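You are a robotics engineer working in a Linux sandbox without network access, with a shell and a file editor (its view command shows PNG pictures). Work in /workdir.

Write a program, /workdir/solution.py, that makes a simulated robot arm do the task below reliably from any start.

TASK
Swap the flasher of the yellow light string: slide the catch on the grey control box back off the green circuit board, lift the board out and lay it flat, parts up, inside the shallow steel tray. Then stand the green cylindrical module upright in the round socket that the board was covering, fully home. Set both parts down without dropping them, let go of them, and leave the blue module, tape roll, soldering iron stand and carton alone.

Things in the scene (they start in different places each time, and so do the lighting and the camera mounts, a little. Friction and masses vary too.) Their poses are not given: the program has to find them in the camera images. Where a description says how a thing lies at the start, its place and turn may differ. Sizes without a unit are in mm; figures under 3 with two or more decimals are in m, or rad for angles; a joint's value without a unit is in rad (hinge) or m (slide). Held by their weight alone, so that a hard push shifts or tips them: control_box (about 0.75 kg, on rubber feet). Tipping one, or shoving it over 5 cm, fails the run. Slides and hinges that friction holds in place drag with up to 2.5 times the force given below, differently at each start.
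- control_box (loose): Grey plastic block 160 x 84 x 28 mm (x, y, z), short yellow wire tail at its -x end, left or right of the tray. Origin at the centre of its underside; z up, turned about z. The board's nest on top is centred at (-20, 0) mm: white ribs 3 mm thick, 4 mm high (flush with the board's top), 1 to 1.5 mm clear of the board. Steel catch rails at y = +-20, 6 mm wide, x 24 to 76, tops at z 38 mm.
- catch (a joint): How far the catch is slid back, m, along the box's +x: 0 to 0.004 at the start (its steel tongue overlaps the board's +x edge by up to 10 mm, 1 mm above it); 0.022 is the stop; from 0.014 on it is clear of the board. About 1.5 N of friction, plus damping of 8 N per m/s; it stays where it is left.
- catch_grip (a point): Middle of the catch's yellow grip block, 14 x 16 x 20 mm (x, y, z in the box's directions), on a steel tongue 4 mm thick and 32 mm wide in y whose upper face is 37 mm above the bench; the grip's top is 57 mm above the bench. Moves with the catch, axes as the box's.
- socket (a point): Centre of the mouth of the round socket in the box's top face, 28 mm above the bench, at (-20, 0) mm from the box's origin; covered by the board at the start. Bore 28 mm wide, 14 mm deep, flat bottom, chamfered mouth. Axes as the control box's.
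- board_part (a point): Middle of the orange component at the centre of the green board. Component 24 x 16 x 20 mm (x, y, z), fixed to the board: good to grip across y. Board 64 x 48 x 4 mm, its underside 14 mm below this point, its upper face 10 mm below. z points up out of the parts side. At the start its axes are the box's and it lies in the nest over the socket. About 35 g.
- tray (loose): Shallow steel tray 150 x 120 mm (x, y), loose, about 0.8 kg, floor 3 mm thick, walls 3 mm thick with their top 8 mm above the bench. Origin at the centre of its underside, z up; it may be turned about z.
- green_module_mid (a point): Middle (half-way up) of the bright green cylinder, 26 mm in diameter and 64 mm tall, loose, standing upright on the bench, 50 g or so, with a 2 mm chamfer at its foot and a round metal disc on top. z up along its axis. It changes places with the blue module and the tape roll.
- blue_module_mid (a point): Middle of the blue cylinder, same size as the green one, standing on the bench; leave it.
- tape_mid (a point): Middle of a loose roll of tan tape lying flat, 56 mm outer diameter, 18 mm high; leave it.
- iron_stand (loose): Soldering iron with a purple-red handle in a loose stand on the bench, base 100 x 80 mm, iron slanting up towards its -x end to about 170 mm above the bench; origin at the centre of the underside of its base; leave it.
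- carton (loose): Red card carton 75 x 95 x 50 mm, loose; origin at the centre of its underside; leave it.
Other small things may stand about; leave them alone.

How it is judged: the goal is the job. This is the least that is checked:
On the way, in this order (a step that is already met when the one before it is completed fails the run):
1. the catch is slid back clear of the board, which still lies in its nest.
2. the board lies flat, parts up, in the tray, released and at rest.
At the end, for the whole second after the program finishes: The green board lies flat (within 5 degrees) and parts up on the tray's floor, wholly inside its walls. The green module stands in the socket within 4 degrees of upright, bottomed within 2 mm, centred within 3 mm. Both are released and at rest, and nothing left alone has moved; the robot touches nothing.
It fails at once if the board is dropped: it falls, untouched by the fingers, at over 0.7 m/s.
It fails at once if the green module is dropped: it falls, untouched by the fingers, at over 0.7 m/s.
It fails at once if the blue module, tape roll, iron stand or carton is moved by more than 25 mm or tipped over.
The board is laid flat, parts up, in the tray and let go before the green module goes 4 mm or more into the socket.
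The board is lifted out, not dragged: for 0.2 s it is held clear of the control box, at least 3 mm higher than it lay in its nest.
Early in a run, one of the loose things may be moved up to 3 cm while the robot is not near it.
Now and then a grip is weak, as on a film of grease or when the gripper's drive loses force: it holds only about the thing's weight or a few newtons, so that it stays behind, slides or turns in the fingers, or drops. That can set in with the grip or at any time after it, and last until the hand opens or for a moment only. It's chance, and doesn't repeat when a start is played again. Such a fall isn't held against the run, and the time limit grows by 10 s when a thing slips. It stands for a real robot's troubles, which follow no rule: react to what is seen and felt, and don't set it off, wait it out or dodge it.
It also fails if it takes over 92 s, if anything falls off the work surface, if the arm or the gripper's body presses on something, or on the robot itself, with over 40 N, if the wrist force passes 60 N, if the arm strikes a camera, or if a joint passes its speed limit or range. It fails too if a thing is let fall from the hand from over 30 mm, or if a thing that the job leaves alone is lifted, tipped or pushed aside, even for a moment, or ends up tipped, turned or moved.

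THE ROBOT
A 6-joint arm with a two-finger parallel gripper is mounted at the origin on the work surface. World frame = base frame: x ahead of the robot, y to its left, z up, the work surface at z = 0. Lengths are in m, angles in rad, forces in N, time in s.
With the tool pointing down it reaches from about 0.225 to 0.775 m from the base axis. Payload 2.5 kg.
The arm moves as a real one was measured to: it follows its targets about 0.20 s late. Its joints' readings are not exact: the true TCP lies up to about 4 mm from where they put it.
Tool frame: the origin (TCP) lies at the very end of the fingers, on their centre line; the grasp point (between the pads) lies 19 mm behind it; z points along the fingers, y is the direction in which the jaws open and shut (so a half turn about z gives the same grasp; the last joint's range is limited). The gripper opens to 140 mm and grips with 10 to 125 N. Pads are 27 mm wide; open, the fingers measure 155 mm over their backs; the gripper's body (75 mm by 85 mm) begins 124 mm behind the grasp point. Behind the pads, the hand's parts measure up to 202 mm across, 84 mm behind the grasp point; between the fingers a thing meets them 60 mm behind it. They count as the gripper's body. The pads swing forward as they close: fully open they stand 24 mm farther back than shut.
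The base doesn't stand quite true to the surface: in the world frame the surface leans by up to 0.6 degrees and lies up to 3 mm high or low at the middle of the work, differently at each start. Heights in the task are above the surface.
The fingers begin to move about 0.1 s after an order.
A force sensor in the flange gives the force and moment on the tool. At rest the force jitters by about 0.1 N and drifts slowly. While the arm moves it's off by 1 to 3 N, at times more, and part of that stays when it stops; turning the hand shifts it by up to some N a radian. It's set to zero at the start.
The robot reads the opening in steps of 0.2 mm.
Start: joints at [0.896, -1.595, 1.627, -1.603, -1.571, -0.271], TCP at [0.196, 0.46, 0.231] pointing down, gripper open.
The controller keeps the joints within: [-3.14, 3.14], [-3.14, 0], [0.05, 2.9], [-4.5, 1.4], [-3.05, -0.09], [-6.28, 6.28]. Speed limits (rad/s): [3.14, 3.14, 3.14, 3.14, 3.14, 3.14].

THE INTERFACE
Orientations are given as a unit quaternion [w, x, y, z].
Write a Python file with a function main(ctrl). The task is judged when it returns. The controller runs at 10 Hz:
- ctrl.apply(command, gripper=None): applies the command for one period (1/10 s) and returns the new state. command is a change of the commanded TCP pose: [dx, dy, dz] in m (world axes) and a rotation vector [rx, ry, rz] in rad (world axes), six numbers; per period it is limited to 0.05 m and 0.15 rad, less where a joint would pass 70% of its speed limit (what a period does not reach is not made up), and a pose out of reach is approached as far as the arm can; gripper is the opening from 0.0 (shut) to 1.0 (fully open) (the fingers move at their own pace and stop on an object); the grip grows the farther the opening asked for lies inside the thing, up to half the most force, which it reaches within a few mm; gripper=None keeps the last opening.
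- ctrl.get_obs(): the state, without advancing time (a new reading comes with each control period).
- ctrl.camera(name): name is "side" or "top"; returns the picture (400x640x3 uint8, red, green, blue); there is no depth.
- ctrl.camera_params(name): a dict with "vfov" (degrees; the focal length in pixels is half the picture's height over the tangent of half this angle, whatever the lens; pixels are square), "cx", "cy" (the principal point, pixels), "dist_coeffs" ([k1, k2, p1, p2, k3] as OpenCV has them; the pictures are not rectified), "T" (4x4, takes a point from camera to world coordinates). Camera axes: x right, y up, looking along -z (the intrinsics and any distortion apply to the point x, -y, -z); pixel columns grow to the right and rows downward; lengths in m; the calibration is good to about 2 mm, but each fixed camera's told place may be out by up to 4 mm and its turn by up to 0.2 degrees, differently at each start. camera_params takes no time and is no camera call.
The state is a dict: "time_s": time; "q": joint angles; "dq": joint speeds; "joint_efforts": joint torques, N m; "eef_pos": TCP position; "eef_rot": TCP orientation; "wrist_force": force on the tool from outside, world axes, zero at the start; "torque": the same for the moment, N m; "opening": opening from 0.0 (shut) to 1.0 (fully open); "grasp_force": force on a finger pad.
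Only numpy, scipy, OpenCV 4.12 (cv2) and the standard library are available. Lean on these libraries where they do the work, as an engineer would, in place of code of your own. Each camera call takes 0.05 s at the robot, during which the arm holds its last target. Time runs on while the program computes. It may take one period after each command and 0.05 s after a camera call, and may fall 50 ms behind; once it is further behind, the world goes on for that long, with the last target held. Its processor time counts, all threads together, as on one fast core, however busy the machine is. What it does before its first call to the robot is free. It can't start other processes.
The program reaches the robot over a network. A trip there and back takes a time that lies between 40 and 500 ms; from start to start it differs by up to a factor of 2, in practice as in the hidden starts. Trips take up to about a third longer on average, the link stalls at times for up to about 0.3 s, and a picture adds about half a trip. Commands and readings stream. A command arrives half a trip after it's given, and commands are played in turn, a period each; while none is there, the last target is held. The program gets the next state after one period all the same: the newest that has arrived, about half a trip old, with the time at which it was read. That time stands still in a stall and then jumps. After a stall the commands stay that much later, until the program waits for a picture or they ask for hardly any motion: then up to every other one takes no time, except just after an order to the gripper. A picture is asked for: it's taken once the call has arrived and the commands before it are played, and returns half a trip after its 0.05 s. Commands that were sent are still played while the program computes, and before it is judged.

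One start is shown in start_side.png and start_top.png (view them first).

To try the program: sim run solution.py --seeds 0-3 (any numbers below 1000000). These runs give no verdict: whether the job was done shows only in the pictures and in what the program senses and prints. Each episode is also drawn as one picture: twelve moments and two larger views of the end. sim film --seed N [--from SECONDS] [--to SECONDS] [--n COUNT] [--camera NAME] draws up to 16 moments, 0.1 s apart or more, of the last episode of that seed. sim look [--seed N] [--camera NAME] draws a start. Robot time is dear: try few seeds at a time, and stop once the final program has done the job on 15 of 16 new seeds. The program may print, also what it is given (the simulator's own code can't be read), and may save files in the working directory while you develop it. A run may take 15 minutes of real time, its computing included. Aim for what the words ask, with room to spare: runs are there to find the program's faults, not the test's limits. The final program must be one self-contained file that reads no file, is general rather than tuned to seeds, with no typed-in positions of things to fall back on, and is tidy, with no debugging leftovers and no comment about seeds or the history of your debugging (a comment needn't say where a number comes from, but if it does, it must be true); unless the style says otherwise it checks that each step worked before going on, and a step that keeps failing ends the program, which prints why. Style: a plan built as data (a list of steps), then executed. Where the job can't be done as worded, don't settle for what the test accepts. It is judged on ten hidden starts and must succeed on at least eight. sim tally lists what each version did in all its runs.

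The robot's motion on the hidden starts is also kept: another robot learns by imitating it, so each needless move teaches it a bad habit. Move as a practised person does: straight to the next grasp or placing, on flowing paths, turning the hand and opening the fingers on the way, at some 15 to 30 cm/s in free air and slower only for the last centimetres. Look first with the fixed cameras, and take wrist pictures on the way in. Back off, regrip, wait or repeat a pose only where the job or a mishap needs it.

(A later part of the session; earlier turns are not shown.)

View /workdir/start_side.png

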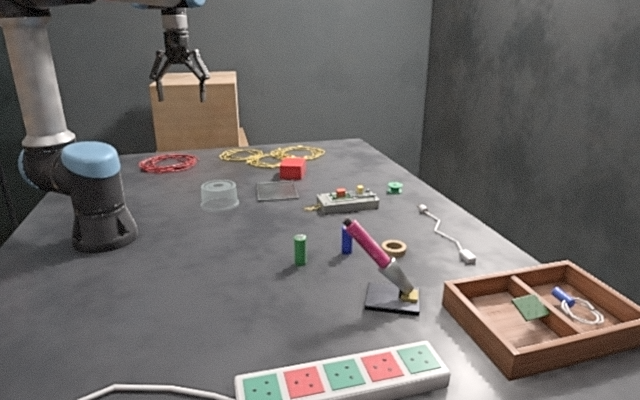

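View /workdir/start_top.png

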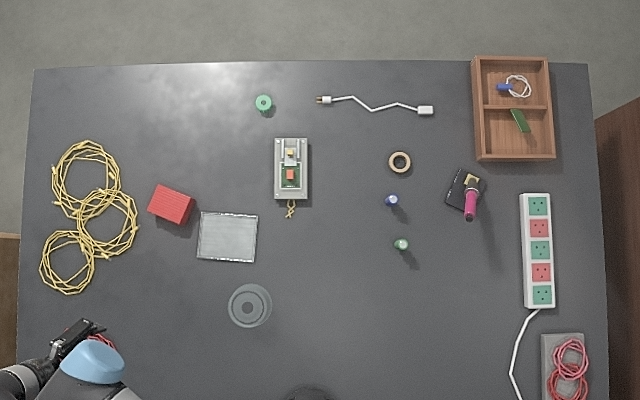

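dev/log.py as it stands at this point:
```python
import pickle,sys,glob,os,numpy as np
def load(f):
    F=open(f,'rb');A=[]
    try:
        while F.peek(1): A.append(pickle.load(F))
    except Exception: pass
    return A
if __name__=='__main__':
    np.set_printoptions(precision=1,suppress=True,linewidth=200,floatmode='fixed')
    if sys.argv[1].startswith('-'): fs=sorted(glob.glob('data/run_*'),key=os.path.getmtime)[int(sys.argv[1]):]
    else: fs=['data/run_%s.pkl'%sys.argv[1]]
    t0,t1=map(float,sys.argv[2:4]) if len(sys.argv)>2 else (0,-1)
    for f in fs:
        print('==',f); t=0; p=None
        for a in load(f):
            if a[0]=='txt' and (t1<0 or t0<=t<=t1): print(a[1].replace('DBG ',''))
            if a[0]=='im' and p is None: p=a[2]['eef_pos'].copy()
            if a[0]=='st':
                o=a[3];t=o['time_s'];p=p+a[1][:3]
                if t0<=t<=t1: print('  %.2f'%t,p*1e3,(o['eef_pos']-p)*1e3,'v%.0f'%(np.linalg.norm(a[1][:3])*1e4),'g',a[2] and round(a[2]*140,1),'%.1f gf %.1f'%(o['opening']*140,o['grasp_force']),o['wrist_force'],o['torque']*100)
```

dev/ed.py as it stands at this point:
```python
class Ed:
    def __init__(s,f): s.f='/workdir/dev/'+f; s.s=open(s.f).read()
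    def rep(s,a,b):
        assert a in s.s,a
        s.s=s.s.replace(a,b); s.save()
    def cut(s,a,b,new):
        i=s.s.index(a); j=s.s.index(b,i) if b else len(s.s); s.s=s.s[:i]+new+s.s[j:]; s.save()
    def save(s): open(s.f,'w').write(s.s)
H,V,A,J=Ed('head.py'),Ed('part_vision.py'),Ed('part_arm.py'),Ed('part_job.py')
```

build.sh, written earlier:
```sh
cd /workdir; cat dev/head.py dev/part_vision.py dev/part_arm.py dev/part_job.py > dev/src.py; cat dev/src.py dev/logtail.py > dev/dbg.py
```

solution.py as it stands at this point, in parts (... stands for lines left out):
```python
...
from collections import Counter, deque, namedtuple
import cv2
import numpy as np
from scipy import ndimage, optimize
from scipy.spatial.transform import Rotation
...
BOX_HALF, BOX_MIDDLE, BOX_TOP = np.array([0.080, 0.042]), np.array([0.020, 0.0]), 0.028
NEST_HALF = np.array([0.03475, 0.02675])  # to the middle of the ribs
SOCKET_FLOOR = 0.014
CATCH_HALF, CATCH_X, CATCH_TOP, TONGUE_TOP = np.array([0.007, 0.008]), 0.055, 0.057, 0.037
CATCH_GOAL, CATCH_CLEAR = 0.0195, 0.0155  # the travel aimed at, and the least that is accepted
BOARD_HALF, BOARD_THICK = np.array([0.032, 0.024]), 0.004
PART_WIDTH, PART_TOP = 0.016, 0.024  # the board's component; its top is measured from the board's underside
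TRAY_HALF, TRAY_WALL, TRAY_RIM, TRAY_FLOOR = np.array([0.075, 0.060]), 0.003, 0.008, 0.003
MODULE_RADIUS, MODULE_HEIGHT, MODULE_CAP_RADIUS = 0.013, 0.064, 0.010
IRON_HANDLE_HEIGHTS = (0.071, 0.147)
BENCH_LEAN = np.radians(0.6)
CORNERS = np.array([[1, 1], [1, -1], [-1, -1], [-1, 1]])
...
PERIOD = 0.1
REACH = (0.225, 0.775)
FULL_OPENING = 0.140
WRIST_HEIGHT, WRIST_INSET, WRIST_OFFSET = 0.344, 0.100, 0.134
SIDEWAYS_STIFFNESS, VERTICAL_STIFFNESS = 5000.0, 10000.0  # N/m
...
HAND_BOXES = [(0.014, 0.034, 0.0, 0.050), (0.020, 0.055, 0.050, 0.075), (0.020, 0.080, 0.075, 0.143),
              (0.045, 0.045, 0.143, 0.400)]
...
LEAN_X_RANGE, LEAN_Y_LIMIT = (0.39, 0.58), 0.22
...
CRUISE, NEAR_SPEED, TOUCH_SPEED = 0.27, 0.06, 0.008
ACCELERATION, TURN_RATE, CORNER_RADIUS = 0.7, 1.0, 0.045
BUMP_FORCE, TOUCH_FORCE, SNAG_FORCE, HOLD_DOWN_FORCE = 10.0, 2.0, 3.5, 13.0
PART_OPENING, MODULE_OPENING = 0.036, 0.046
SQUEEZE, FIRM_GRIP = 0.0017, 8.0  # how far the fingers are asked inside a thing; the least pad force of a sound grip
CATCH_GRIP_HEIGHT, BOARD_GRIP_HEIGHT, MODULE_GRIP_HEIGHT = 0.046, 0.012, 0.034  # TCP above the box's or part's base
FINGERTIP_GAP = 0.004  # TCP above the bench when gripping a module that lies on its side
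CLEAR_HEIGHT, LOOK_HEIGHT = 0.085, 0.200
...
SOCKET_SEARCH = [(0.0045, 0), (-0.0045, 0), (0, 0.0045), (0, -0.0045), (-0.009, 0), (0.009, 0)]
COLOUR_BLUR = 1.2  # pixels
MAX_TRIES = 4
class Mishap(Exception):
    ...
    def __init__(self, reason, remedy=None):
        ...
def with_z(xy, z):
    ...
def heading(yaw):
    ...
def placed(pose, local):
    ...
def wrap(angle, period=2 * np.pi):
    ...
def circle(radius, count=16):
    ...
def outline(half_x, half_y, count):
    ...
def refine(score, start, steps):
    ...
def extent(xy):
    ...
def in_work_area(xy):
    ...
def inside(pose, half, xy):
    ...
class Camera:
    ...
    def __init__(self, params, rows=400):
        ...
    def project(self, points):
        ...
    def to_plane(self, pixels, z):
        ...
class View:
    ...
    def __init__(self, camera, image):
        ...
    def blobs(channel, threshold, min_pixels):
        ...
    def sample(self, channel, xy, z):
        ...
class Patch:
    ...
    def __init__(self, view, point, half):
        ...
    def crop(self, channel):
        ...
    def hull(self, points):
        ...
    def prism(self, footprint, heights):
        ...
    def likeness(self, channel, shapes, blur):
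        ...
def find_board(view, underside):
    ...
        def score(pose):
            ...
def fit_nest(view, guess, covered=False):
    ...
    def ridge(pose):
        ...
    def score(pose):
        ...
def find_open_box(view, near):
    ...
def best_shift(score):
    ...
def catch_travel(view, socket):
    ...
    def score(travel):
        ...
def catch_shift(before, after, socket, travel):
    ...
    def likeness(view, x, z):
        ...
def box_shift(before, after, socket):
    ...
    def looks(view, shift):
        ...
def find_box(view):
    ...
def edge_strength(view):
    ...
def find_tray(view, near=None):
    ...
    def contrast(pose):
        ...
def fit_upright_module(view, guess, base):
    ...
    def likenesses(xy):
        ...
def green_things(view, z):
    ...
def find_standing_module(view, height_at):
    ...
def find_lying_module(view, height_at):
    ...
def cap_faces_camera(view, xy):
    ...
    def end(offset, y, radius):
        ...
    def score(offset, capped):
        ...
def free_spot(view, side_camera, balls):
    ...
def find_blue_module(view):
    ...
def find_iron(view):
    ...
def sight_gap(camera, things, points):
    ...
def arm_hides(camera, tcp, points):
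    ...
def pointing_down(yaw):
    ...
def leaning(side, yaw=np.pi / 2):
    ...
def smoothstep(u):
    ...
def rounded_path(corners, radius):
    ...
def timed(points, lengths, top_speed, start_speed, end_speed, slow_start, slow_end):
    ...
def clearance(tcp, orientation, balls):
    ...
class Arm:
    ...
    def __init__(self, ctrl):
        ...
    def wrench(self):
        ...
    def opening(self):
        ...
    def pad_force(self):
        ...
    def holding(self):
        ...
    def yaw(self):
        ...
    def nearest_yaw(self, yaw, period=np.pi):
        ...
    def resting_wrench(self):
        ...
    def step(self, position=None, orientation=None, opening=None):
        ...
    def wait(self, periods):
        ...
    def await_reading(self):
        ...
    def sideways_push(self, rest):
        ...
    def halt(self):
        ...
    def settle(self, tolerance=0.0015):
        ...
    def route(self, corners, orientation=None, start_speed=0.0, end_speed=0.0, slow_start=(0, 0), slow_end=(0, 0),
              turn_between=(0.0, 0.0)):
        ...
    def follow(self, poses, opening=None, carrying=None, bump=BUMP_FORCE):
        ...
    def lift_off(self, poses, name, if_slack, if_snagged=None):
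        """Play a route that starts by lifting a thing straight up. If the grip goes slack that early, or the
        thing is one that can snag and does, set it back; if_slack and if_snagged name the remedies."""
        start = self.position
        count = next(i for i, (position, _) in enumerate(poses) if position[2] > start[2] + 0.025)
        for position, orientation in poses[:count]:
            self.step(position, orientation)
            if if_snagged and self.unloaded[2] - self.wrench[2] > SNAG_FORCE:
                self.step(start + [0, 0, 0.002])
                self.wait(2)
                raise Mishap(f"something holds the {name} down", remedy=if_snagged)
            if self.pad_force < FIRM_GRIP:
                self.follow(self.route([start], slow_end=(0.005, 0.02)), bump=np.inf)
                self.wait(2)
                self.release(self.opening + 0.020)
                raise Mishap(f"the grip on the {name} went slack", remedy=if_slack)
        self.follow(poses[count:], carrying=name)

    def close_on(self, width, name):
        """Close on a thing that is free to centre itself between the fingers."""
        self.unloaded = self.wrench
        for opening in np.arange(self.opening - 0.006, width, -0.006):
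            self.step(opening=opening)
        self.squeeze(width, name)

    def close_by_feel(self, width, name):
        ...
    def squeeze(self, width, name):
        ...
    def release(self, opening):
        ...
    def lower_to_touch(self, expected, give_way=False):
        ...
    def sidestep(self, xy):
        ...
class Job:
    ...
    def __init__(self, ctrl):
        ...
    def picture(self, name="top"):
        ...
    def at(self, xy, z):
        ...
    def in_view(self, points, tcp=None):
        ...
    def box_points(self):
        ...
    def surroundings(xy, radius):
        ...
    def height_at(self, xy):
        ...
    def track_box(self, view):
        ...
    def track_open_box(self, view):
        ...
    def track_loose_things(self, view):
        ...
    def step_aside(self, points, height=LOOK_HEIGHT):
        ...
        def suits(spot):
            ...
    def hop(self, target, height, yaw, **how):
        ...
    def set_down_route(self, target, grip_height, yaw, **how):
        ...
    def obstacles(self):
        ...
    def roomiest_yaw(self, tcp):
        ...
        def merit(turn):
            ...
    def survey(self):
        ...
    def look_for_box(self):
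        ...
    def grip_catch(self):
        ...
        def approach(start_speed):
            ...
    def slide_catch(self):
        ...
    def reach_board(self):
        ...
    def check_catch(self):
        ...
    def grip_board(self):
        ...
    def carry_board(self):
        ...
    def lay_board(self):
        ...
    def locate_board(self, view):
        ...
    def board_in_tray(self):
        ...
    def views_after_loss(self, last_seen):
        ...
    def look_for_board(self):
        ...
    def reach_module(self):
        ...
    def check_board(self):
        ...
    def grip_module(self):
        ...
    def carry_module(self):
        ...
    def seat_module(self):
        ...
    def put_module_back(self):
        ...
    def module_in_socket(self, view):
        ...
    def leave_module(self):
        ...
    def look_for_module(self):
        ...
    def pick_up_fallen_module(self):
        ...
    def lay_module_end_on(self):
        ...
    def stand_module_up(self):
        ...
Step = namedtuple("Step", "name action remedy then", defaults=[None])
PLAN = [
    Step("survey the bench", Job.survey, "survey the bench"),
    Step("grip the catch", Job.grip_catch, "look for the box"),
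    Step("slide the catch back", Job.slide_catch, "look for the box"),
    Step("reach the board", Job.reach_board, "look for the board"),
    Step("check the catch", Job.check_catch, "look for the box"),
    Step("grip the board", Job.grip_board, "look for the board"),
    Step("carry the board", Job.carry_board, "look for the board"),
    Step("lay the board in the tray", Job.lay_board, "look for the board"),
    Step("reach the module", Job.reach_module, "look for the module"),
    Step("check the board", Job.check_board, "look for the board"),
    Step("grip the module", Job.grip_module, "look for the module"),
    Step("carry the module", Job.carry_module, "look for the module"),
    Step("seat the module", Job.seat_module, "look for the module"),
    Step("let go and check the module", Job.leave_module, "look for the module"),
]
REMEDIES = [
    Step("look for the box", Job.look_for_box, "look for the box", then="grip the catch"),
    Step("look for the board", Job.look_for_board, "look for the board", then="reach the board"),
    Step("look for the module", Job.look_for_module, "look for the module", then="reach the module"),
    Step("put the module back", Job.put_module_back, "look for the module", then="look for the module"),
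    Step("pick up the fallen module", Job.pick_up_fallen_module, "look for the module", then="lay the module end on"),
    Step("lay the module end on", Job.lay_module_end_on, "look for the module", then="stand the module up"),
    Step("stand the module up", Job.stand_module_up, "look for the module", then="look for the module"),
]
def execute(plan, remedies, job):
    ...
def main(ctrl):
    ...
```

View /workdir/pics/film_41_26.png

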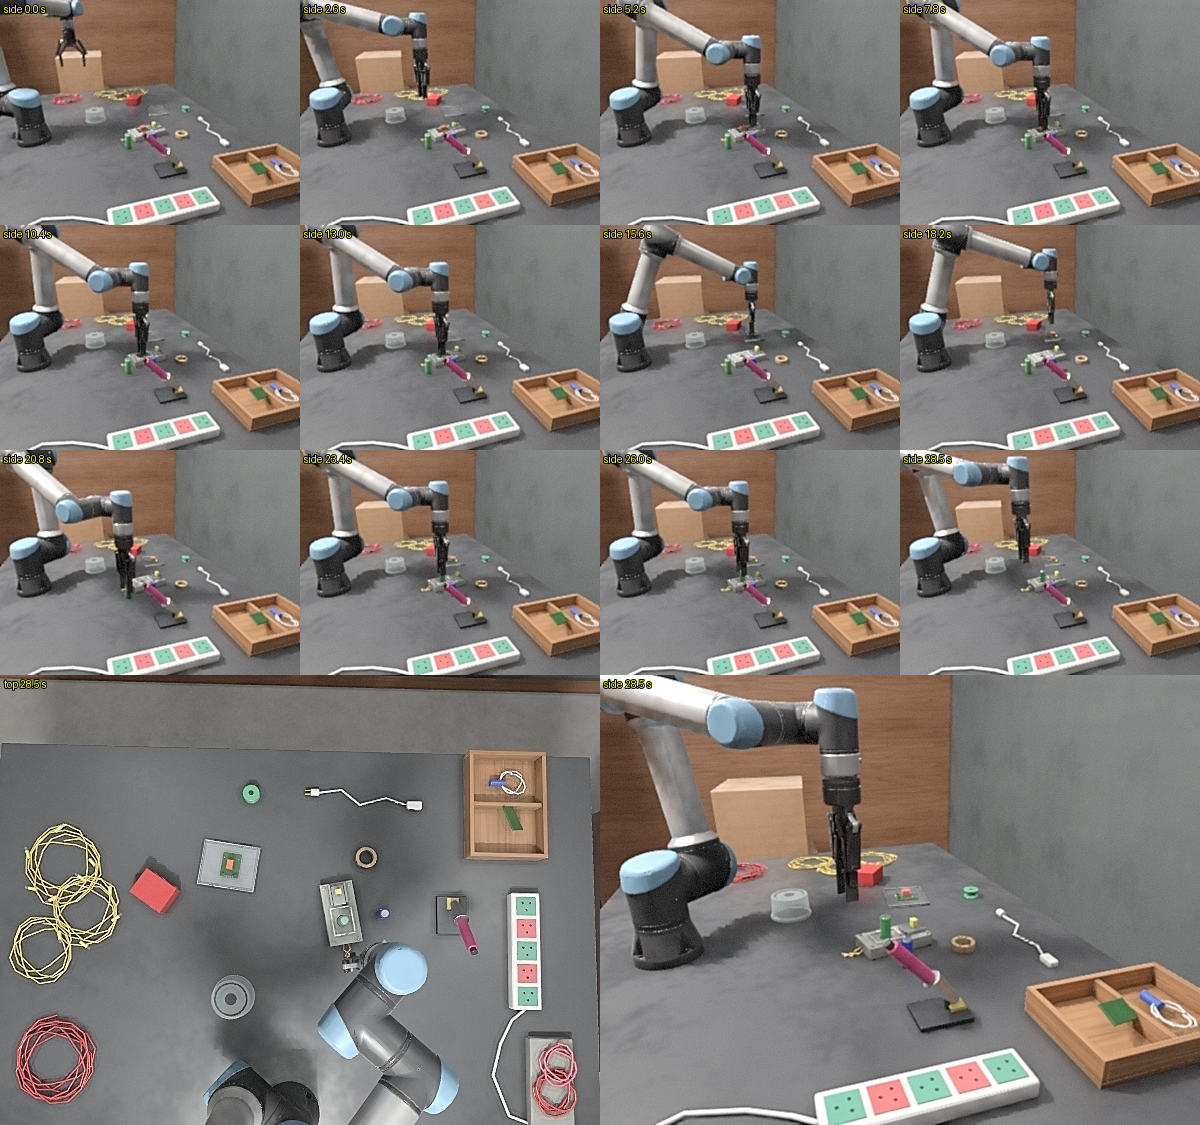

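```bash
cd /workdir; python3 - <<'E'
import sys,glob,os; sys.path.insert(0,'dev')
from log import load
import numpy as np
np.set_printoptions(precision=1,suppress=True,linewidth=200)
for f in sorted(glob.glob('data/run_*'),key=os.path.getmtime):
    A=load(f); T=[a[1].strip() for a in A if a[0]=='txt']
    F=[t for t in T if 'failed' in t and 'INJ' not in t]
    st=[a for a in A if a[0]=='st']
    gf=np.array([a[3]['grasp_force'] for a in st]); t=np.array([a[3]['time_s'] for a in st])
    idx=[i for i in range(1,len(gf)-1) if gf[i-1]>12 and gf[i]<8 and (st[i][2] is None) and all(s[2] is None or s[2]<0.18 for s in st[max(0,i-5):i])]
    if idx or any('board' in x for x in F): print(f,F,[(round(t[i],1),gf[i-1:i+12]) for i in idx])
E
```

```text
data/run_4457182.pkl ["Step 'check the catch' failed: the catch didn't slide far enough.", "Step 'carry the board' failed: the board slipped out of the fingers.", "Step 'carry the module' failed: the green module slipped out of the fingers.", "Step 'let go and check the module' failed: the green module doesn't stand in the socket.", "Step 'look for the module' failed: the green module isn't to be seen.", "Step 'look for the module' failed: the green module isn't to be seen.", "Step 'look for the module' failed: the green module isn't to be seen.", "Step 'look for the module' failed: the green module isn't to be seen."] [(np.float64(7.1), array([18.,  0.,  0.,  0.,  0.,  0.,  0.,  0.,  0.,  0.,  0.,  0.,  0.])), (np.float64(17.7), array([18.3,  0. ,  0. ,  0. ,  0. ,  0. ,  0. ,  0. ,  0. ,  0. ,  0. ,  0. ,  0. ]))]
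data/run_3934438.pkl ["Step 'carry the board' failed: the board slipped out of the fingers."] [(np.float64(8.2), array([18.8,  3.9,  1.2,  1.1,  1. ,  0.9,  0. ,  0. ,  0. ,  0. ,  0. ,  0. ,  0. ]))]
data/run_4040239.pkl ["Step 'carry the board' failed: the grip on the board went slack."] [(np.float64(8.7), array([16.8,  5.4,  4.2,  4.2,  4.2,  4.2,  4.2,  4.2,  4.2,  4.2,  4.2,  0. ,  0. ]))]
data/run_4170013.pkl ["Step 'carry the board' failed: the grip on the board went slack.", "Step 'look for the module' failed: the green module has fallen over."] [(np.float64(32.4), array([14.3,  7.9,  5.3,  0. ,  0. ,  0. ,  0. ,  0. ,  0. ,  0. ,  0.2, 14.5, 14.5]))]
```

```bash
cd /workdir; python3 dev/log.py 3934438 7.6 10 | cut -c1-135;  python3 dev/log.py 4040239 8 11.5 | cut -c1-135; python3 dev/log.py 4170013 7 11.5 | cut -c1-135; cat dev/inj.py; sim film --seed 26 --from 8 --to 13 --n 12 2>&1 | tail -2
```

```text
== data/run_3934438.pkl
  7.62 [426.9 271.8  40.0] [0.1 0.0 0.0] v0 g 24.0 30.6 gf 0.0 [-0.9 -3.9  0.1] [-8.6 -0.0 -4.5]
  7.72 [426.9 271.8  40.0] [0.1 0.0 0.0] v0 g 18.0 25.1 gf 0.0 [-0.6 -3.8  0.2] [-9.9  0.9 -4.2]
  7.82 [426.9 271.8  40.0] [ 0.0  0.0 -0.0] v0 g 14.3 19.1 gf 0.0 [-0.7 -3.5  0.3] [-8.6 -0.8 -4.9]
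  7.92 [426.9 271.8  40.0] [0.1 0.0 0.1] v0 g 14.3 15.1 gf 15.9 [-1.3 -4.2  6.3] [-10.0  22.7  -3.4]
7.9 carry the board
  8.02 [426.9 271.8  41.0] [ 0.1  0.1 -0.8] v10 g None 14.9 gf 19.0 [-1.0 -3.8  2.6] [-7.3  5.0 -3.3]
  8.12 [426.9 271.8  43.0] [ 0.1  0.0 -2.7] v20 g None 14.9 gf 18.8 [-1.0 -3.8 -0.1] [-8.9 -0.8 -4.7]
  8.22 [426.9 271.8  45.0] [-0.0  0.0 -4.1] v20 g None 15.7 gf 3.9 [-0.8 -4.1 -0.4] [-10.4   1.3  -4.8]
  8.31 [426.9 271.8  47.9] [-0.0  0.0 -5.8] v29 g None 15.9 gf 1.2 [-0.9 -4.5 -0.2] [-10.8   1.6  -4.8]
  8.42 [426.9 271.8  57.0] [ -0.0   0.0 -12.9] v91 g None 15.9 gf 1.1 [-0.9 -3.6 -0.3] [-8.0  1.9 -4.6]
  8.52 [427.1 271.6  72.3] [ -0.2   0.1 -24.7] v152 g None 15.9 gf 1.0 [-0.9 -4.0 -0.5] [-9.1  1.0 -4.9]
  8.62 [430.5 268.3  84.2] [ -3.6   3.3 -29.4] v129 g None 15.9 gf 0.9 [-1.1 -3.6 -0.6] [-7.7  2.4 -4.1]
  8.71 [438.5 260.5  92.4] [-11.0  10.8 -27.5] v138 g None 14.3 gf 0.0 [-0.6 -3.9 -0.9] [-5.8  5.4 -3.6]
  8.82 [443.3 255.8  97.3] [-12.7  12.8 -20.0] v83 g None 14.3 gf 0.0 [-1.5 -3.4  0.2] [-3.1  7.8 -4.3]
  8.92 [445.7 253.5  99.7] [-10.1  10.3 -13.1] v42 g None 14.3 gf 0.0 [-0.9 -4.2  0.0] [-10.0   0.8  -4.3]
Step 'carry the board' failed: the board slipped out of the fingers.
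8.9 look for the board
  9.02 [445.7 253.5  99.7] [-5.3  5.6 -6.6] v0 g 36.0 14.3 gf 0.0 [-0.9 -3.5  0.4] [-10.7  -0.4  -4.4]
  9.12 [445.7 253.5  99.7] [-2.2  2.4 -2.7] v0 g 36.0 20.3 gf 0.0 [-0.7 -4.2 -0.2] [-12.6  -2.1  -4.0]
  9.22 [445.7 253.5  99.7] [-0.8  0.9 -1.0] v0 g 36.0 35.8 gf 0.0 [-0.9 -4.2 -0.1] [-11.4  -0.4  -3.6]
  9.31 [445.7 253.5 103.0] [-0.3  0.4 -3.7] v33 g None 36.0 gf 0.0 [-1.2 -4.1 -0.2] [-9.8  0.7 -3.6]
  9.42 [445.7 253.5 112.8] [ -0.1   0.1 -12.7] v98 g None 36.0 gf 0.0 [-1.3 -3.9 -0.6] [-10.5   2.3  -3.8]
  9.51 [445.7 253.5 129.2] [ -0.1   0.0 -26.5] v164 g None 36.0 gf 0.0 [-0.9 -3.9 -0.6] [-8.6  1.4 -3.8]
  9.62 [444.2 254.1 147.5] [  1.4  -0.7 -36.9] v184 g None 36.0 gf 0.0 [-1.0 -3.4 -0.7] [-10.4   0.5  -4.1]
  9.72 [437.5 256.9 161.6] [  8.0  -3.2 -38.4] v159 g None 36.0 gf 0.0 [-0.7 -4.2 -0.8] [-10.6   0.7  -5.1]
  9.81 [425.0 262.1 172.7] [ 19.4  -7.8 -35.5] v176 g None 36.0 gf 0.0 [-0.4 -4.6 -0.4] [-11.9  -5.1  -3.8]
  9.91 [405.1 270.3 181.0] [ 34.6 -14.0 -29.0] v230 g None 36.0 gf 0.0 [ 0.2 -4.3  0.3] [-13.3  -6.9  -4.5]
== data/run_4040239.pkl
  8.00 [501.1  89.0  40.0] [ 0.0 -0.0  0.0] v0 g 18.0 24.7 gf 0.0 [3.1 1.7 0.4] [-1.5  0.6 -3.0]
  8.10 [501.1  89.0  40.0] [ 0.0 -0.0 -0.0] v0 g 14.3 19.1 gf 0.0 [3.3 1.8 0.3] [-0.4  0.7 -2.9]
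  8.20 [501.1  89.0  40.0] [ 0.1 -0.0  0.0] v0 g 14.3 15.1 gf 13.7 [3.5 1.7 2.7] [-1.0  3.2 -3.4]
8.2 carry the board
  8.29 [501.1  89.0  41.0] [ 0.1 -0.0 -0.9] v10 g None 14.9 gf 16.9 [3.0 1.9 1.3] [-0.3  4.3 -2.4]
  8.39 [501.1  89.0  43.0] [ 0.0 -0.0 -2.8] v20 g None 14.9 gf 16.8 [ 3.1  1.5 -0.2] [-1.9 -0.5 -2.0]
  8.50 [501.1  89.0  44.9] [-0.0 -0.0 -4.1] v20 g None 14.9 gf 16.8 [ 3.2  1.9 -0.6] [-1.1 -0.6 -1.9]
  8.59 [501.1  89.0  47.8] [-0.0 -0.0 -5.7] v29 g 15.7 14.9 gf 16.8 [ 2.8  1.9 -0.6] [-1.5 -0.1 -2.1]
  8.70 [501.1  89.0  56.8] [ -0.1  -0.0 -12.6] v89 g None 15.7 gf 5.4 [ 3.0  1.9 -0.4] [-1.4 -0.8 -3.3]
  8.80 [501.1  89.0  54.3] [-0.1 -0.0 -6.9] v25 g None 15.7 gf 4.2 [ 3.0  1.8 -0.5] [-1.7  0.2 -1.8]
  8.89 [501.1  89.0  47.7] [ 0.1 -0.0  4.1] v66 g None 15.7 gf 4.2 [2.8 1.8 0.5] [-2.6 -0.1 -2.3]
  9.00 [501.1  89.0  44.2] [ 0.2 -0.0  8.5] v35 g None 15.7 gf 4.2 [3.2 1.8 0.3] [-1.5  0.4 -1.6]
  9.10 [501.1  89.0  42.5] [ 0.1 -0.0  7.2] v17 g None 15.7 gf 4.2 [ 2.9  1.4 -0.1] [-0.5  0.2 -2.2]
  9.20 [501.1  89.0  40.8] [-0.0 -0.0  5.5] v16 g None 15.7 gf 4.2 [3.2 1.5 0.1] [-1.9  1.6 -2.8]
  9.30 [501.1  89.0  40.0] [-0.0 -0.0  3.8] v8 g None 15.7 gf 4.2 [3.0 2.0 0.1] [-1.4  0.0 -1.8]
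  9.40 [501.1  89.0  40.0] [-0.0 -0.0  2.0] v0 g None 15.7 gf 4.2 [ 3.0  2.3 -0.0] [-1.4  0.5 -2.9]
  9.50 [501.1  89.0  40.0] [-0.0 -0.0  0.8] v0 g None 15.7 gf 4.2 [ 3.1  1.8 -0.3] [-1.8  0.9 -3.2]
  9.60 [501.1  89.0  40.0] [-0.0 -0.0  0.3] v0 g 35.7 15.7 gf 4.2 [2.9 2.1 0.1] [-1.2 -0.1 -2.8]
  9.69 [501.1  89.0  40.0] [-0.0 -0.0  0.1] v0 g 35.7 19.7 gf 0.0 [2.7 2.0 0.5] [-1.7  1.2 -2.7]
  9.79 [501.1  89.0  40.0] [ 0.0 -0.0  0.0] v0 g 35.7 35.6 gf 0.0 [3.0 2.0 0.6] [-0.5 -0.4 -2.8]
Step 'carry the board' failed: the grip on the board went slack.
9.8 grip the board
standing 0.95
t=9.9 tray [0.6512 0.1961 0.902 ] 0.86 module [ 0.5471 -0.3399  0.    ] True
  10.12 [501.1  89.0  40.0] [ 0.0 -0.0 -0.0] v0 g 29.6 35.6 gf 0.0 [2.9 2.1 0.6] [-1.3  1.8 -2.2]
  10.22 [501.1  89.0  40.0] [ 0.0 -0.0 -0.0] v0 g 23.6 30.2 gf 0.0 [3.0 2.1 0.5] [-1.9  0.1 -2.5]
  10.32 [501.1  89.0  40.0] [-0.0 -0.0 -0.0] v0 g 17.6 24.3 gf 0.0 [2.9 2.1 0.6] [-0.7  0.7 -2.7]
  10.42 [501.1  89.0  40.0] [ 0.0  0.0 -0.0] v0 g 14.3 18.3 gf 0.0 [2.7 2.2 0.5] [-1.1  0.1 -3.9]
  10.51 [501.1  89.0  40.0] [ 0.1 -0.0  0.0] v0 g 14.3 15.1 gf 14.3 [3.2 2.1 2.6] [-1.2  2.3 -2.5]
10.5 carry the board
  10.62 [501.1  89.0  41.0] [ 0.1 -0.0 -0.9] v10 g None 14.9 gf 16.9 [2.6 1.8 1.8] [ 0.3  5.3 -2.1]
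  10.72 [501.1  89.0  43.0] [-0.0 -0.0 -2.8] v20 g None 14.9 gf 16.8 [3.0 2.1 0.1] [-1.4  1.0 -2.9]
  10.81 [501.1  89.0  45.0] [-0.0  0.0 -4.2] v20 g None 14.9 gf 16.8 [ 2.8  1.8 -0.4] [-0.1  1.0 -2.6]
  10.91 [501.1  89.0  47.8] [-0.1 -0.0 -5.7] v29 g None 14.9 gf 16.8 [ 3.0  2.0 -0.4] [-1.2 -1.2 -2.3]
  11.01 [501.1  89.0  56.8] [ -0.0  -0.0 -12.8] v89 g None 14.9 gf 16.8 [ 2.8  1.8 -0.6] [-0.7  0.1 -2.2]
  11.11 [501.3  89.1  71.9] [ -0.2  -0.1 -24.8] v151 g None 14.9 gf 16.8 [ 2.7  2.1 -1.3] [-1.8  0.1 -2.5]
  11.22 [504.9  91.8  83.9] [ -3.9  -2.7 -29.3] v129 g None 14.9 gf 16.8 [ 3.0  1.6 -0.7] [-1.8  0.4 -2.0]
  11.31 [513.7  98.2  92.1] [-12.0  -8.8 -27.5] v136 g None 14.9 gf 16.8 [ 2.9  1.7 -0.6] [-4.6  2.8 -3.2]
  11.42 [529.0 109.4  96.5] [-24.0 -17.8 -19.6] v195 g None 14.9 gf 16.9 [ 1.8  1.3 -0.5] [-6.4  6.1 -2.5]
== data/run_4170013.pkl
  7.08 [536.3  -7.3  51.0] [ 35.8 -16.8  -3.5] v201 g None 36.0 gf 0.0 [-9.5 -7.2 -0.1] [-29.2  23.7  -3.3]
  7.18 [523.2  -1.1  46.1] [ 38.4 -17.9   3.1] v153 g None 36.0 gf 0.0 [-10.0  -6.8   0.4] [-28.8  25.9  -2.6]
  7.28 [515.5   2.5  41.6] [ 32.0 -14.8   8.5] v96 g None 36.0 gf 0.0 [-10.2  -7.0   0.4] [-23.7  34.4  -1.9]
  7.39 [512.9   3.7  40.0] [19.9 -9.1  7.7] v32 g None 36.0 gf 0.0 [-11.0  -6.5   1.1] [-21.5  40.4  -2.9]
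7.4 check the catch
catch_shift -0.0035 0.0037 0.98 0.0164 0.97
box_shift -0.0009 0.7
7.5 grip the board
standing 0.97
t=7.7 tray [0.5735 0.3363 1.7165] 1.0 module [ 0.5286 -0.269   0.    ] True
  7.80 [512.9   3.7  40.0] [ 0.5 -0.2  0.3] v0 g None 36.0 gf 0.0 [-10.1  -6.5  -0.0] [-22.8  34.8  -2.8]
  7.90 [512.9   3.7  40.0] [ 0.2 -0.1  0.1] v0 g 30.0 36.0 gf 0.0 [-10.3  -6.6   0.0] [-25.1  34.4  -3.2]
  8.00 [512.9   3.7  40.0] [ 0.0 -0.0  0.0] v0 g 24.0 32.0 gf 0.0 [-10.2  -6.7   0.1] [-23.6  34.3  -2.6]
  8.10 [512.9   3.7  40.0] [0.0 0.0 0.0] v0 g 18.0 26.1 gf 0.0 [-10.0  -6.5   0.3] [-24.1  32.9  -3.5]
  8.21 [512.9   3.7  40.0] [ 0.0 -0.0  0.0] v0 g 14.3 19.1 gf 0.0 [-10.2  -6.7   0.3] [-23.5  33.7  -2.8]
  8.31 [512.9   3.7  40.0] [ 0.1 -0.0  0.1] v0 g 14.3 15.1 gf 15.6 [-10.6  -6.9   4.9] [-12.6  47.1  -2.0]
8.3 carry the board
  8.40 [512.9   3.7  41.0] [ 0.1 -0.0 -0.9] v10 g None 14.9 gf 18.8 [-10.4  -7.0   2.1] [-18.0  39.5  -2.5]
  8.49 [512.9   3.7  42.9] [ 0.1  0.0 -2.7] v19 g None 14.9 gf 18.7 [-9.8 -6.7  0.8] [-18.0  26.5  -2.9]
  8.60 [512.9   3.7  44.9] [-0.0  0.0 -4.1] v19 g None 15.5 gf 9.6 [-10.3  -7.0  -0.4] [-25.0  33.9  -3.8]
  8.71 [512.9   3.7  47.5] [-0.1  0.0 -5.3] v26 g None 15.7 gf 6.4 [-10.4  -7.1  -0.2] [-24.0  34.3  -3.1]
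  8.81 [512.9   3.7  45.0] [-0.0  0.0 -0.9] v25 g None 15.7 gf 6.3 [-10.4  -6.9  -0.6] [-24.6  34.4  -3.8]
  8.90 [512.9   3.7  43.0] [ 0.0 -0.0  2.6] v20 g None 15.7 gf 6.3 [-10.7  -6.9  -0.3] [-23.8  34.7  -3.9]
  9.00 [512.9   3.7  41.1] [ 0.1 -0.0  4.2] v18 g None 15.7 gf 6.3 [-10.7  -7.0  -0.1] [-25.1  34.7  -2.7]
  9.11 [512.9   3.7  40.0] [0.0 0.0 3.8] v11 g None 15.7 gf 6.3 [-10.9  -7.1  -0.3] [-23.8  36.0  -2.6]
  9.20 [512.9   3.7  40.0] [-0.0  0.0  2.3] v0 g None 15.7 gf 6.3 [-10.5  -7.1  -0.2] [-24.9  34.5  -3.1]
  9.30 [512.9   3.7  40.0] [-0.0  0.0  1.0] v0 g None 15.7 gf 6.3 [-10.5  -7.0  -0.1] [-25.4  34.2  -2.6]
  9.40 [512.9   3.7  40.0] [-0.0  0.0  0.4] v0 g 35.7 15.7 gf 6.3 [-10.4  -6.9  -0.1] [-24.6  32.7  -2.8]
  9.45 [512.9   3.7  40.0] [-0.0 -0.0  0.2] v0 g 35.7 15.7 gf 6.4 [-10.6  -6.8   0.3] [-24.1  38.0  -2.6]
  9.61 [512.9   3.7  40.0] [-0.0 -0.0  0.1] v0 g 35.7 35.6 gf 0.0 [-10.4  -6.9   0.2] [-24.7  36.0  -3.6]
Step 'carry the board' failed: the grip on the board went slack.
9.6 grip the board
standing 0.97
t=9.8 tray [0.5734 0.3364 1.7156] 1.0 module [ 0.5285 -0.2691  0.    ] True
  9.88 [512.9   3.7  40.0] [ 0.0 -0.0 -0.0] v0 g 29.6 35.6 gf 0.0 [-10.5  -6.8   0.1] [-24.4  34.6  -2.7]
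  9.97 [512.9   3.7  40.0] [ 0.0  0.0 -0.0] v0 g 23.6 30.8 gf 0.0 [-10.7  -7.0  -0.1] [-24.7  34.5  -3.1]
  10.07 [512.9   3.7  40.0] [ 0.0  0.0 -0.0] v0 g 17.6 24.3 gf 0.0 [-10.8  -7.0   0.5] [-24.3  34.0  -3.8]
  10.17 [512.9   3.7  40.0] [ 0.0 -0.0  0.0] v0 g 14.3 19.7 gf 0.0 [-10.8  -6.9   0.3] [-25.2  34.9  -3.8]
  10.28 [512.9   3.7  40.0] [ 0.1 -0.0  0.1] v0 g 14.3 15.1 gf 16.2 [-10.9  -7.2   4.2] [-16.0  46.8  -2.0]
10.3 carry the board
  10.38 [512.9   3.7  41.0] [ 0.1 -0.0 -0.8] v10 g None 14.9 gf 18.8 [-10.6  -7.0   2.2] [-19.7  40.0  -3.0]
  10.47 [512.9   3.7  42.9] [ 0.0 -0.0 -2.7] v19 g None 14.9 gf 18.7 [-10.2  -6.8   0.1] [-23.9  33.2  -4.1]
  10.57 [512.9   3.7  44.9] [-0.1  0.0 -4.0] v20 g None 14.9 gf 18.7 [-10.7  -7.0  -0.2] [-24.3  35.2  -3.2]
  10.67 [512.9   3.7  47.5] [-0.1  0.0 -5.4] v26 g None 14.9 gf 18.7 [-10.2  -7.0  -0.0] [-24.4  33.8  -2.9]
  10.76 [512.9   3.7  55.6] [ -0.0   0.0 -11.8] v81 g None 14.9 gf 18.7 [-10.9  -7.1  -0.2] [-24.8  35.0  -3.0]
  10.87 [512.9   3.7  70.1] [ -0.1  -0.0 -23.3] v145 g None 14.9 gf 18.7 [-10.9  -7.0  -0.8] [-24.2  35.8  -3.4]
  10.97 [513.6   7.3  82.5] [ -0.8  -3.6 -29.6] v130 g None 14.9 gf 18.7 [-10.4  -6.7  -1.3] [-24.1  33.9  -3.1]
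  11.07 [515.3  16.8  91.1] [ -2.2 -12.6 -26.9] v129 g None 14.9 gf 18.7 [-10.9  -7.0  -1.3] [-27.0  34.1  -4.2]
  11.16 [518.3  33.8  96.1] [ -4.7 -27.4 -22.3] v180 g None 14.9 gf 18.7 [-11.2  -7.0  -0.7] [-32.0  34.9  -2.2]
  11.28 [522.7  57.9  97.0] [ -7.4 -43.1 -11.9] v245 g None 14.9 gf 18.7 [-11.4  -7.8   0.1] [-36.0  38.3  -3.3]
  11.38 [527.3  83.8  97.0] [ -9.4 -55.3  -5.4] v263 g None 14.9 gf 18.7 [-10.8  -8.6   0.1] [-37.8  36.2  -3.2]
  11.47 [532.0 109.7  97.0] [-10.4 -61.6  -2.1] v263 g None 14.9 gf 18.7 [-10.5  -8.0  -1.5] [-33.1  35.5  -3.6]

def _once(cls,name,fn,skip=0):
    for L in (PLAN,REMEDIES):
        for i,s in enumerate(L):
            if s.name==name:
                def act(job,orig=s.action,n=[0]):
                    n[0]+=1
                    return fn(job,orig) if n[0]==skip+1 else orig(job)
                L[i]=s._replace(action=act)
def loose(job,orig,when,width,fake=False):
    arm=job.arm; st=arm.step; p0=arm.position.copy(); done=[]
    def step(position=None,orientation=None,opening=None):
        if not done and when(arm.position-p0): opening=width; done.append(1)
        st(position,orientation,opening)
        if fake: arm.state['grasp_force']=17
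    arm.step=step
    try: return orig(job)
    finally: del arm.step
def shifted(d):
    def f(job,orig):
        job.socket=np.r_[placed(job.socket,d),job.socket[2]]; return orig(job)
    return f
def topple(direction,yaw=np.pi/2):
    def f(job,orig):
        arm=job.arm; p=arm.position; q=np.r_[job.socket[:2]*.0+[.45,-.1],.036]
        arm.follow(job.hop(q+[0,0,.03],.12,arm.nearest_yaw(yaw))); R=Rotation.from_rotvec(1.0*np.cross([0,0,1],arm.orientation.apply([direction,0,0])))
        arm.follow(arm.route([q+[0,0,.07],q+[0,.001,-.002]],R*arm.orientation)); arm.settle(); arm.release(.06); arm.wait(6)
        arm.follow(arm.route([q+[0,0,.1]],R.inv()*arm.orientation,turn_between=(.03,0)))
        raise Mishap('INJECTED topple')
    return f
def off(d):
    def f(job,orig):
        job.offset=job.offset+placed([0,0,job.socket[2]],d); return orig(job)
    return f
picture: /workdir/pics/part_2_26.png
```

```bash
cd /workdir/dev; python3 - <<'E'
from ed import *
A.rep("""                self.follow(self.route([start], slow_end=(0.005, 0.02)), bump=np.inf)
                self.wait(2)
                self.release(self.opening + 0.020)
""","""                self.set_back(start)
""")
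A.rep("""    def close_on(self, width, name):
""","""    def set_back(self, start):
        \"\"\"Let go of a thing just lifted from start, and return there. It may have slid down in the fingers,
        so it is lowered by feel.\"\"\"
        while self.holding and self.position[2] > start[2] + 0.001:
            self.step(self.position - [0, 0, TOUCH_SPEED * PERIOD])
            self.await_reading()
            if self.wrench[2] - self.unloaded[2] > 1.5 * TOUCH_FORCE:
                self.step([*start[:2], max(self.state["eef_pos"][2], self.position[2])])
                break
        self.release(self.opening + 0.020)
        if self.position[2] > start[2] + 0.001:
            self.follow(self.route([start], slow_end=(0.010, 0.5 * NEAR_SPEED)))

    def close_on(self, width, name):
""")
E
cat >> inj.py <<'E'
def blip(first,last,width):
    def f(job,orig):
        arm=job.arm; st=arm.step; n=[0]
        def step(position=None,orientation=None,opening=None):
            n[0]+=1
            if opening is None: opening={first:width+0.0008,last:width-SQUEEZE}.get(n[0])
            st(position,orientation,opening)
        arm.step=step
        try: return orig(job)
        finally: del arm.step
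    return f
E
cd ..; sh dev/build.sh; (cat dev/src.py dev/inj.py; echo "_once(Job,'carry the board',blip(4,7,.016)); _once(Job,'carry the module',blip(1,4,.026))"; cat dev/logtail.py) > dev/inj1.py; sim run dev/inj1.py --seeds 26 | head -9;  python3 dev/log.py -1 8 13 | cut -c1-135; python3 dev/log.py -1 | tail -22
```

```text
seed 26: ran (32.45 s, 0.39 s of it while the program computed)
  peaks (forces smoothed over 0.04 s; joint_speed as a share of its limit): {'wrist_N': 16.98, 'joint_speed': 0.31}
  printed:
    /workdir/data/run_4411017.pkl
    Step 'carry the board' failed: the grip on the board went slack.
    Step 'carry the module' failed: the grip on the green module went slack.
    Done: the board lies in the tray and the green module stands in the socket.
seed 26 drawn, picture: /workdir/pics/film_43_26.png
1 run
== data/run_4411017.pkl
  8.03 [ 483.4 -126.8   39.9] [0.8 0.1 0.4] v0 g None 36.0 gf 0.0 [ 0.1 -0.4 -0.5] [-2.2 -1.2  0.8]
  8.12 [ 483.4 -126.8   39.9] [0.3 0.0 0.2] v0 g 30.0 36.0 gf 0.0 [ 0.1 -0.3 -0.3] [-1.4 -1.7  2.2]
  8.22 [ 483.4 -126.8   39.9] [ 0.1 -0.0  0.1] v0 g 24.0 30.6 gf 0.0 [ 0.3 -0.2 -0.2] [-1.8 -1.2  1.2]
  8.32 [ 483.4 -126.8   39.9] [0.0 0.0 0.0] v0 g 18.0 24.7 gf 0.0 [ 0.3 -0.2 -0.1] [-2.0 -1.2  1.3]
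  8.43 [ 483.4 -126.8   39.9] [0.0 0.0 0.0] v0 g 14.3 18.3 gf 0.0 [ 0.1 -0.4 -0.1] [-0.9 -2.8  0.9]
  8.53 [ 483.4 -126.8   39.9] [ 0.1 -0.0  0.1] v0 g 14.3 14.9 gf 16.7 [-0.2 -0.0  1.4] [3.9 9.2 0.8]
8.5 carry the board
  8.62 [ 483.4 -126.8   40.9] [ 0.1 -0.0 -0.9] v10 g None 14.9 gf 17.3 [-0.0 -0.2  1.2] [1.1 0.7 1.5]
  8.72 [ 483.4 -126.8   42.8] [-0.1  0.1 -2.7] v19 g None 14.9 gf 17.2 [-0.1 -0.4 -0.6] [-0.2 -1.5  1.8]
  8.82 [ 483.4 -126.8   44.7] [-0.1  0.0 -3.8] v19 g None 14.9 gf 17.2 [ 0.1 -0.4 -1.0] [-1.6 -2.6  1.9]
  8.92 [ 483.4 -126.8   47.2] [-0.1 -0.0 -5.0] v25 g 16.8 14.9 gf 17.2 [-0.0 -0.5 -1.1] [-0.0 -2.7  1.4]
  9.03 [ 483.4 -126.8   55.0] [ -0.0  -0.0 -10.8] v78 g None 16.7 gf 0.0 [-0.2 -0.3 -0.4] [-0.7 -2.3  0.8]
  9.12 [ 483.4 -126.8   55.0] [-0.1  0.1 -7.8] v0 g 36.7 16.7 gf 0.0 [-0.5 -0.3 -0.7] [-0.3 -2.6  1.1]
  9.22 [ 483.4 -126.8   55.0] [ 0.1 -0.1 -3.5] v0 g 36.7 24.7 gf 0.0 [-0.1 -0.0 -0.2] [-1.1 -2.1  0.8]
  9.32 [ 483.4 -126.8   55.0] [ 0.1 -0.0 -1.4] v0 g 36.7 36.6 gf 0.0 [-0.4 -0.6 -0.1] [-0.3 -2.1  0.6]
  9.43 [ 483.4 -126.8   51.7] [ 0.0 -0.0  2.8] v33 g None 36.6 gf 0.0 [-0.1 -0.5 -0.2] [-0.7 -1.8  0.9]
  9.53 [ 483.4 -126.8   47.8] [ 0.1 -0.0  6.3] v39 g None 36.6 gf 0.0 [-0.3 -0.1 -0.1] [-0.4 -1.8 -0.4]
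  9.62 [ 483.4 -126.8   44.9] [ 0.0 -0.0  7.1] v29 g None 36.6 gf 0.0 [ 0.1 -0.6 -0.0] [-0.9 -1.2  0.7]
  9.72 [ 483.4 -126.8   42.0] [ 0.1 -0.0  7.3] v29 g None 36.6 gf 0.0 [-0.3 -0.0  0.2] [-2.2 -0.8  0.2]
  9.82 [ 483.4 -126.8   39.9] [0.0 0.0 6.4] v21 g None 36.6 gf 0.0 [-0.3 -0.3  0.2] [-1.2 -1.9  0.5]
Step 'carry the board' failed: the grip on the board went slack.
9.8 grip the board
standing 0.94
t=10.0 tray [0.6228 0.1733 1.4322] 1.0 module [ 0.3948 -0.2121  0.    ] False
  10.06 [ 483.4 -126.8   39.9] [-0.1  0.0  1.0] v0 g None 36.6 gf 0.0 [ 0.1 -0.0 -0.2] [-2.5 -1.3  0.3]
  10.16 [ 483.4 -126.8   39.9] [-0.0 -0.0  0.4] v0 g 30.6 36.6 gf 0.0 [-0.2 -0.7  0.1] [-2.5 -0.9  1.0]
  10.25 [ 483.4 -126.8   39.9] [0.0 0.0 0.2] v0 g 24.6 31.0 gf 0.0 [-0.5 -0.5 -0.3] [-2.4 -1.6 -0.7]
  10.35 [ 483.4 -126.8   39.9] [-0.0  0.0  0.1] v0 g 18.6 24.9 gf 0.0 [-0.4 -0.5  0.0] [-1.9 -0.1  0.2]
  10.46 [ 483.4 -126.8   39.9] [-0.0 -0.0  0.0] v0 g 14.3 18.9 gf 0.0 [-0.3 -0.3  0.1] [-2.4 -0.2  0.7]
  10.56 [ 483.4 -126.8   39.9] [ 0.1 -0.0  0.1] v0 g 14.3 14.9 gf 16.5 [-0.7  0.1  1.8] [ 1.9  7.8 -1.3]
10.6 carry the board
  10.66 [ 483.4 -126.8   40.9] [ 0.1 -0.0 -0.8] v10 g None 14.9 gf 17.3 [-0.2 -0.3  1.4] [1.0 3.9 0.2]
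  10.76 [ 483.4 -126.8   42.8] [-0.0  0.0 -2.6] v19 g None 14.9 gf 17.2 [-0.5 -0.1 -0.7] [-0.8 -0.3 -0.5]
  10.85 [ 483.4 -126.8   44.7] [-0.1  0.1 -3.9] v19 g None 14.9 gf 17.2 [-0.0 -0.3 -0.8] [-1.9  0.4  0.7]
  10.94 [ 483.4 -126.8   47.2] [-0.0  0.1 -5.1] v25 g None 14.9 gf 17.2 [-0.3 -0.5 -0.5] [-2.4 -1.1 -0.6]
  11.05 [ 483.4 -126.8   55.0] [ -0.0   0.0 -11.2] v78 g None 14.9 gf 17.2 [-0.1  0.1 -0.7] [-1.3 -1.7  0.3]
  11.15 [ 483.4 -126.8   69.2] [ -0.1   0.1 -22.9] v142 g None 15.1 gf 13.7 [-0.1 -0.1 -1.2] [ 0.1 -0.9  0.6]
  11.26 [ 484.8 -123.8   81.8] [ -1.6  -2.9 -29.3] v130 g None 15.1 gf 13.3 [-0.4  0.0 -1.6] [-0.4 -2.3  0.2]
  11.36 [ 488.7 -115.5   90.6] [ -5.1 -10.9 -27.9] v126 g None 15.1 gf 13.3 [-0.0 -1.4 -1.3] [-4.1 -1.7  1.4]
  11.46 [ 495.7 -100.5   95.8] [-10.9 -23.7 -21.8] v174 g None 15.1 gf 13.3 [-0.7 -1.4 -1.6] [-7.2  1.3  0.3]
  11.56 [505.8 -79.0  96.9] [-18.0 -39.1 -13.1] v239 g None 15.1 gf 13.3 [-0.6 -1.0  0.2] [-12.8   3.2   1.3]
  11.66 [516.9 -55.3  96.9] [-23.4 -51.2  -6.1] v261 g None 15.1 gf 13.3 [-0.5 -1.5  0.4] [-12.8   4.0   0.2]
  11.76 [528.0 -31.7  96.9] [-26.3 -57.7  -2.5] v261 g None 15.1 gf 13.3 [ 0.1 -0.8  0.0] [-8.9  1.1  2.3]
  11.85 [539.1  -8.0  96.9] [-28.3 -62.4  -0.9] v261 g None 15.1 gf 13.3 [-0.4 -0.4  0.2] [-4.3 -0.8  2.4]
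  11.86 [550.1  15.6  96.9] [-38.5 -84.2  -0.9] v261 g None 15.1 gf 13.3 [-0.5 -0.6  0.1] [-5.4 -1.2  2.1]
  12.05 [561.2  39.2  96.9] [-30.2 -66.2  -0.0] v261 g None 15.1 gf 13.3 [-0.0  1.1 -1.2] [ 21.3 -12.8   1.2]
  12.15 [572.3  62.9  96.9] [-36.2 -78.0  -0.0] v261 g None 15.1 gf 13.3 [-1.0 -0.8 -0.8] [-7.7  2.1  0.5]
  12.25 [583.3  86.5  96.9] [-41.4 -89.2   0.0] v261 g None 15.1 gf 13.3 [-1.5 -1.7 -0.3] [-13.0   6.5   1.7]
  12.36 [594.4 110.1  96.9] [-42.7 -92.8   0.2] v261 g None 15.1 gf 13.3 [-0.3 -0.8 -0.5] [-6.1  1.3  2.5]
  12.45 [605.3 133.3  96.9] [-44.1 -96.1   0.2] v256 g None 15.1 gf 13.3 [-0.6 -1.0 -0.1] [-4.8  0.3  0.3]
  12.55 [613.7 151.2  93.6] [-41.7 -91.3   3.5] v201 g None 15.1 gf 13.3 [ 0.7 -1.5  0.3] [-1.6  0.0  1.1]
  12.65 [619.1 162.8  85.9] [-36.2 -79.5  11.2] v149 g None 15.1 gf 13.3 [-1.4 -1.4 -0.2] [-2.0 -1.2  2.3]
  12.76 [622.2 169.5  74.0] [-27.5 -61.0  23.1] v140 g None 15.1 gf 13.3 [-0.2 -0.2  0.1] [ 3.9 -4.4  0.3]
  12.86 [623.2 171.5  56.7] [-18.6 -41.7  39.1] v175 g None 15.1 gf 13.3 [-0.5 -0.1 -0.3] [10.6 -7.3  0.9]
  12.96 [623.2 171.5  41.5] [-10.8 -24.6  50.1] v152 g None 15.1 gf 13.3 [-0.1  0.3  0.4] [ 9.5 -6.1  2.5]
standing 0.95
t=15.3 tray [0.6106 0.164  1.7335] 0.36 module [ 0.395 -0.212  0.   ] True
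bore [0. 0.]
openbox [-0.0002  0.0005  0.001 ] 0.9476461
15.5 reach the module
yaw 0.17453292519943295 0.023301868299202267 0.02295570569764547
18.5 check the board
bore [0. 0.]
openbox [-0.0001  0.0001 -0.0055] 0.81363803
board [ 0.001  -0.0036  1.5406]
18.7 grip the module
19.3 carry the module
Step 'carry the module' failed: the grip on the green module went slack.
20.3 grip the module
21.0 carry the module
22.8 seat the module
seat True -0.010110521018139716 18.863983545452356 [0. 0.]
29.2 let go and check the module
bore [ 0.034 -0.016]
openbox [-0.0002 -0.0001  0.0049] 0.7940769
final [-0.0003  0.0006] 0.943856800893955
Done: the board lies in the tray and the green module stands in the socket.
```

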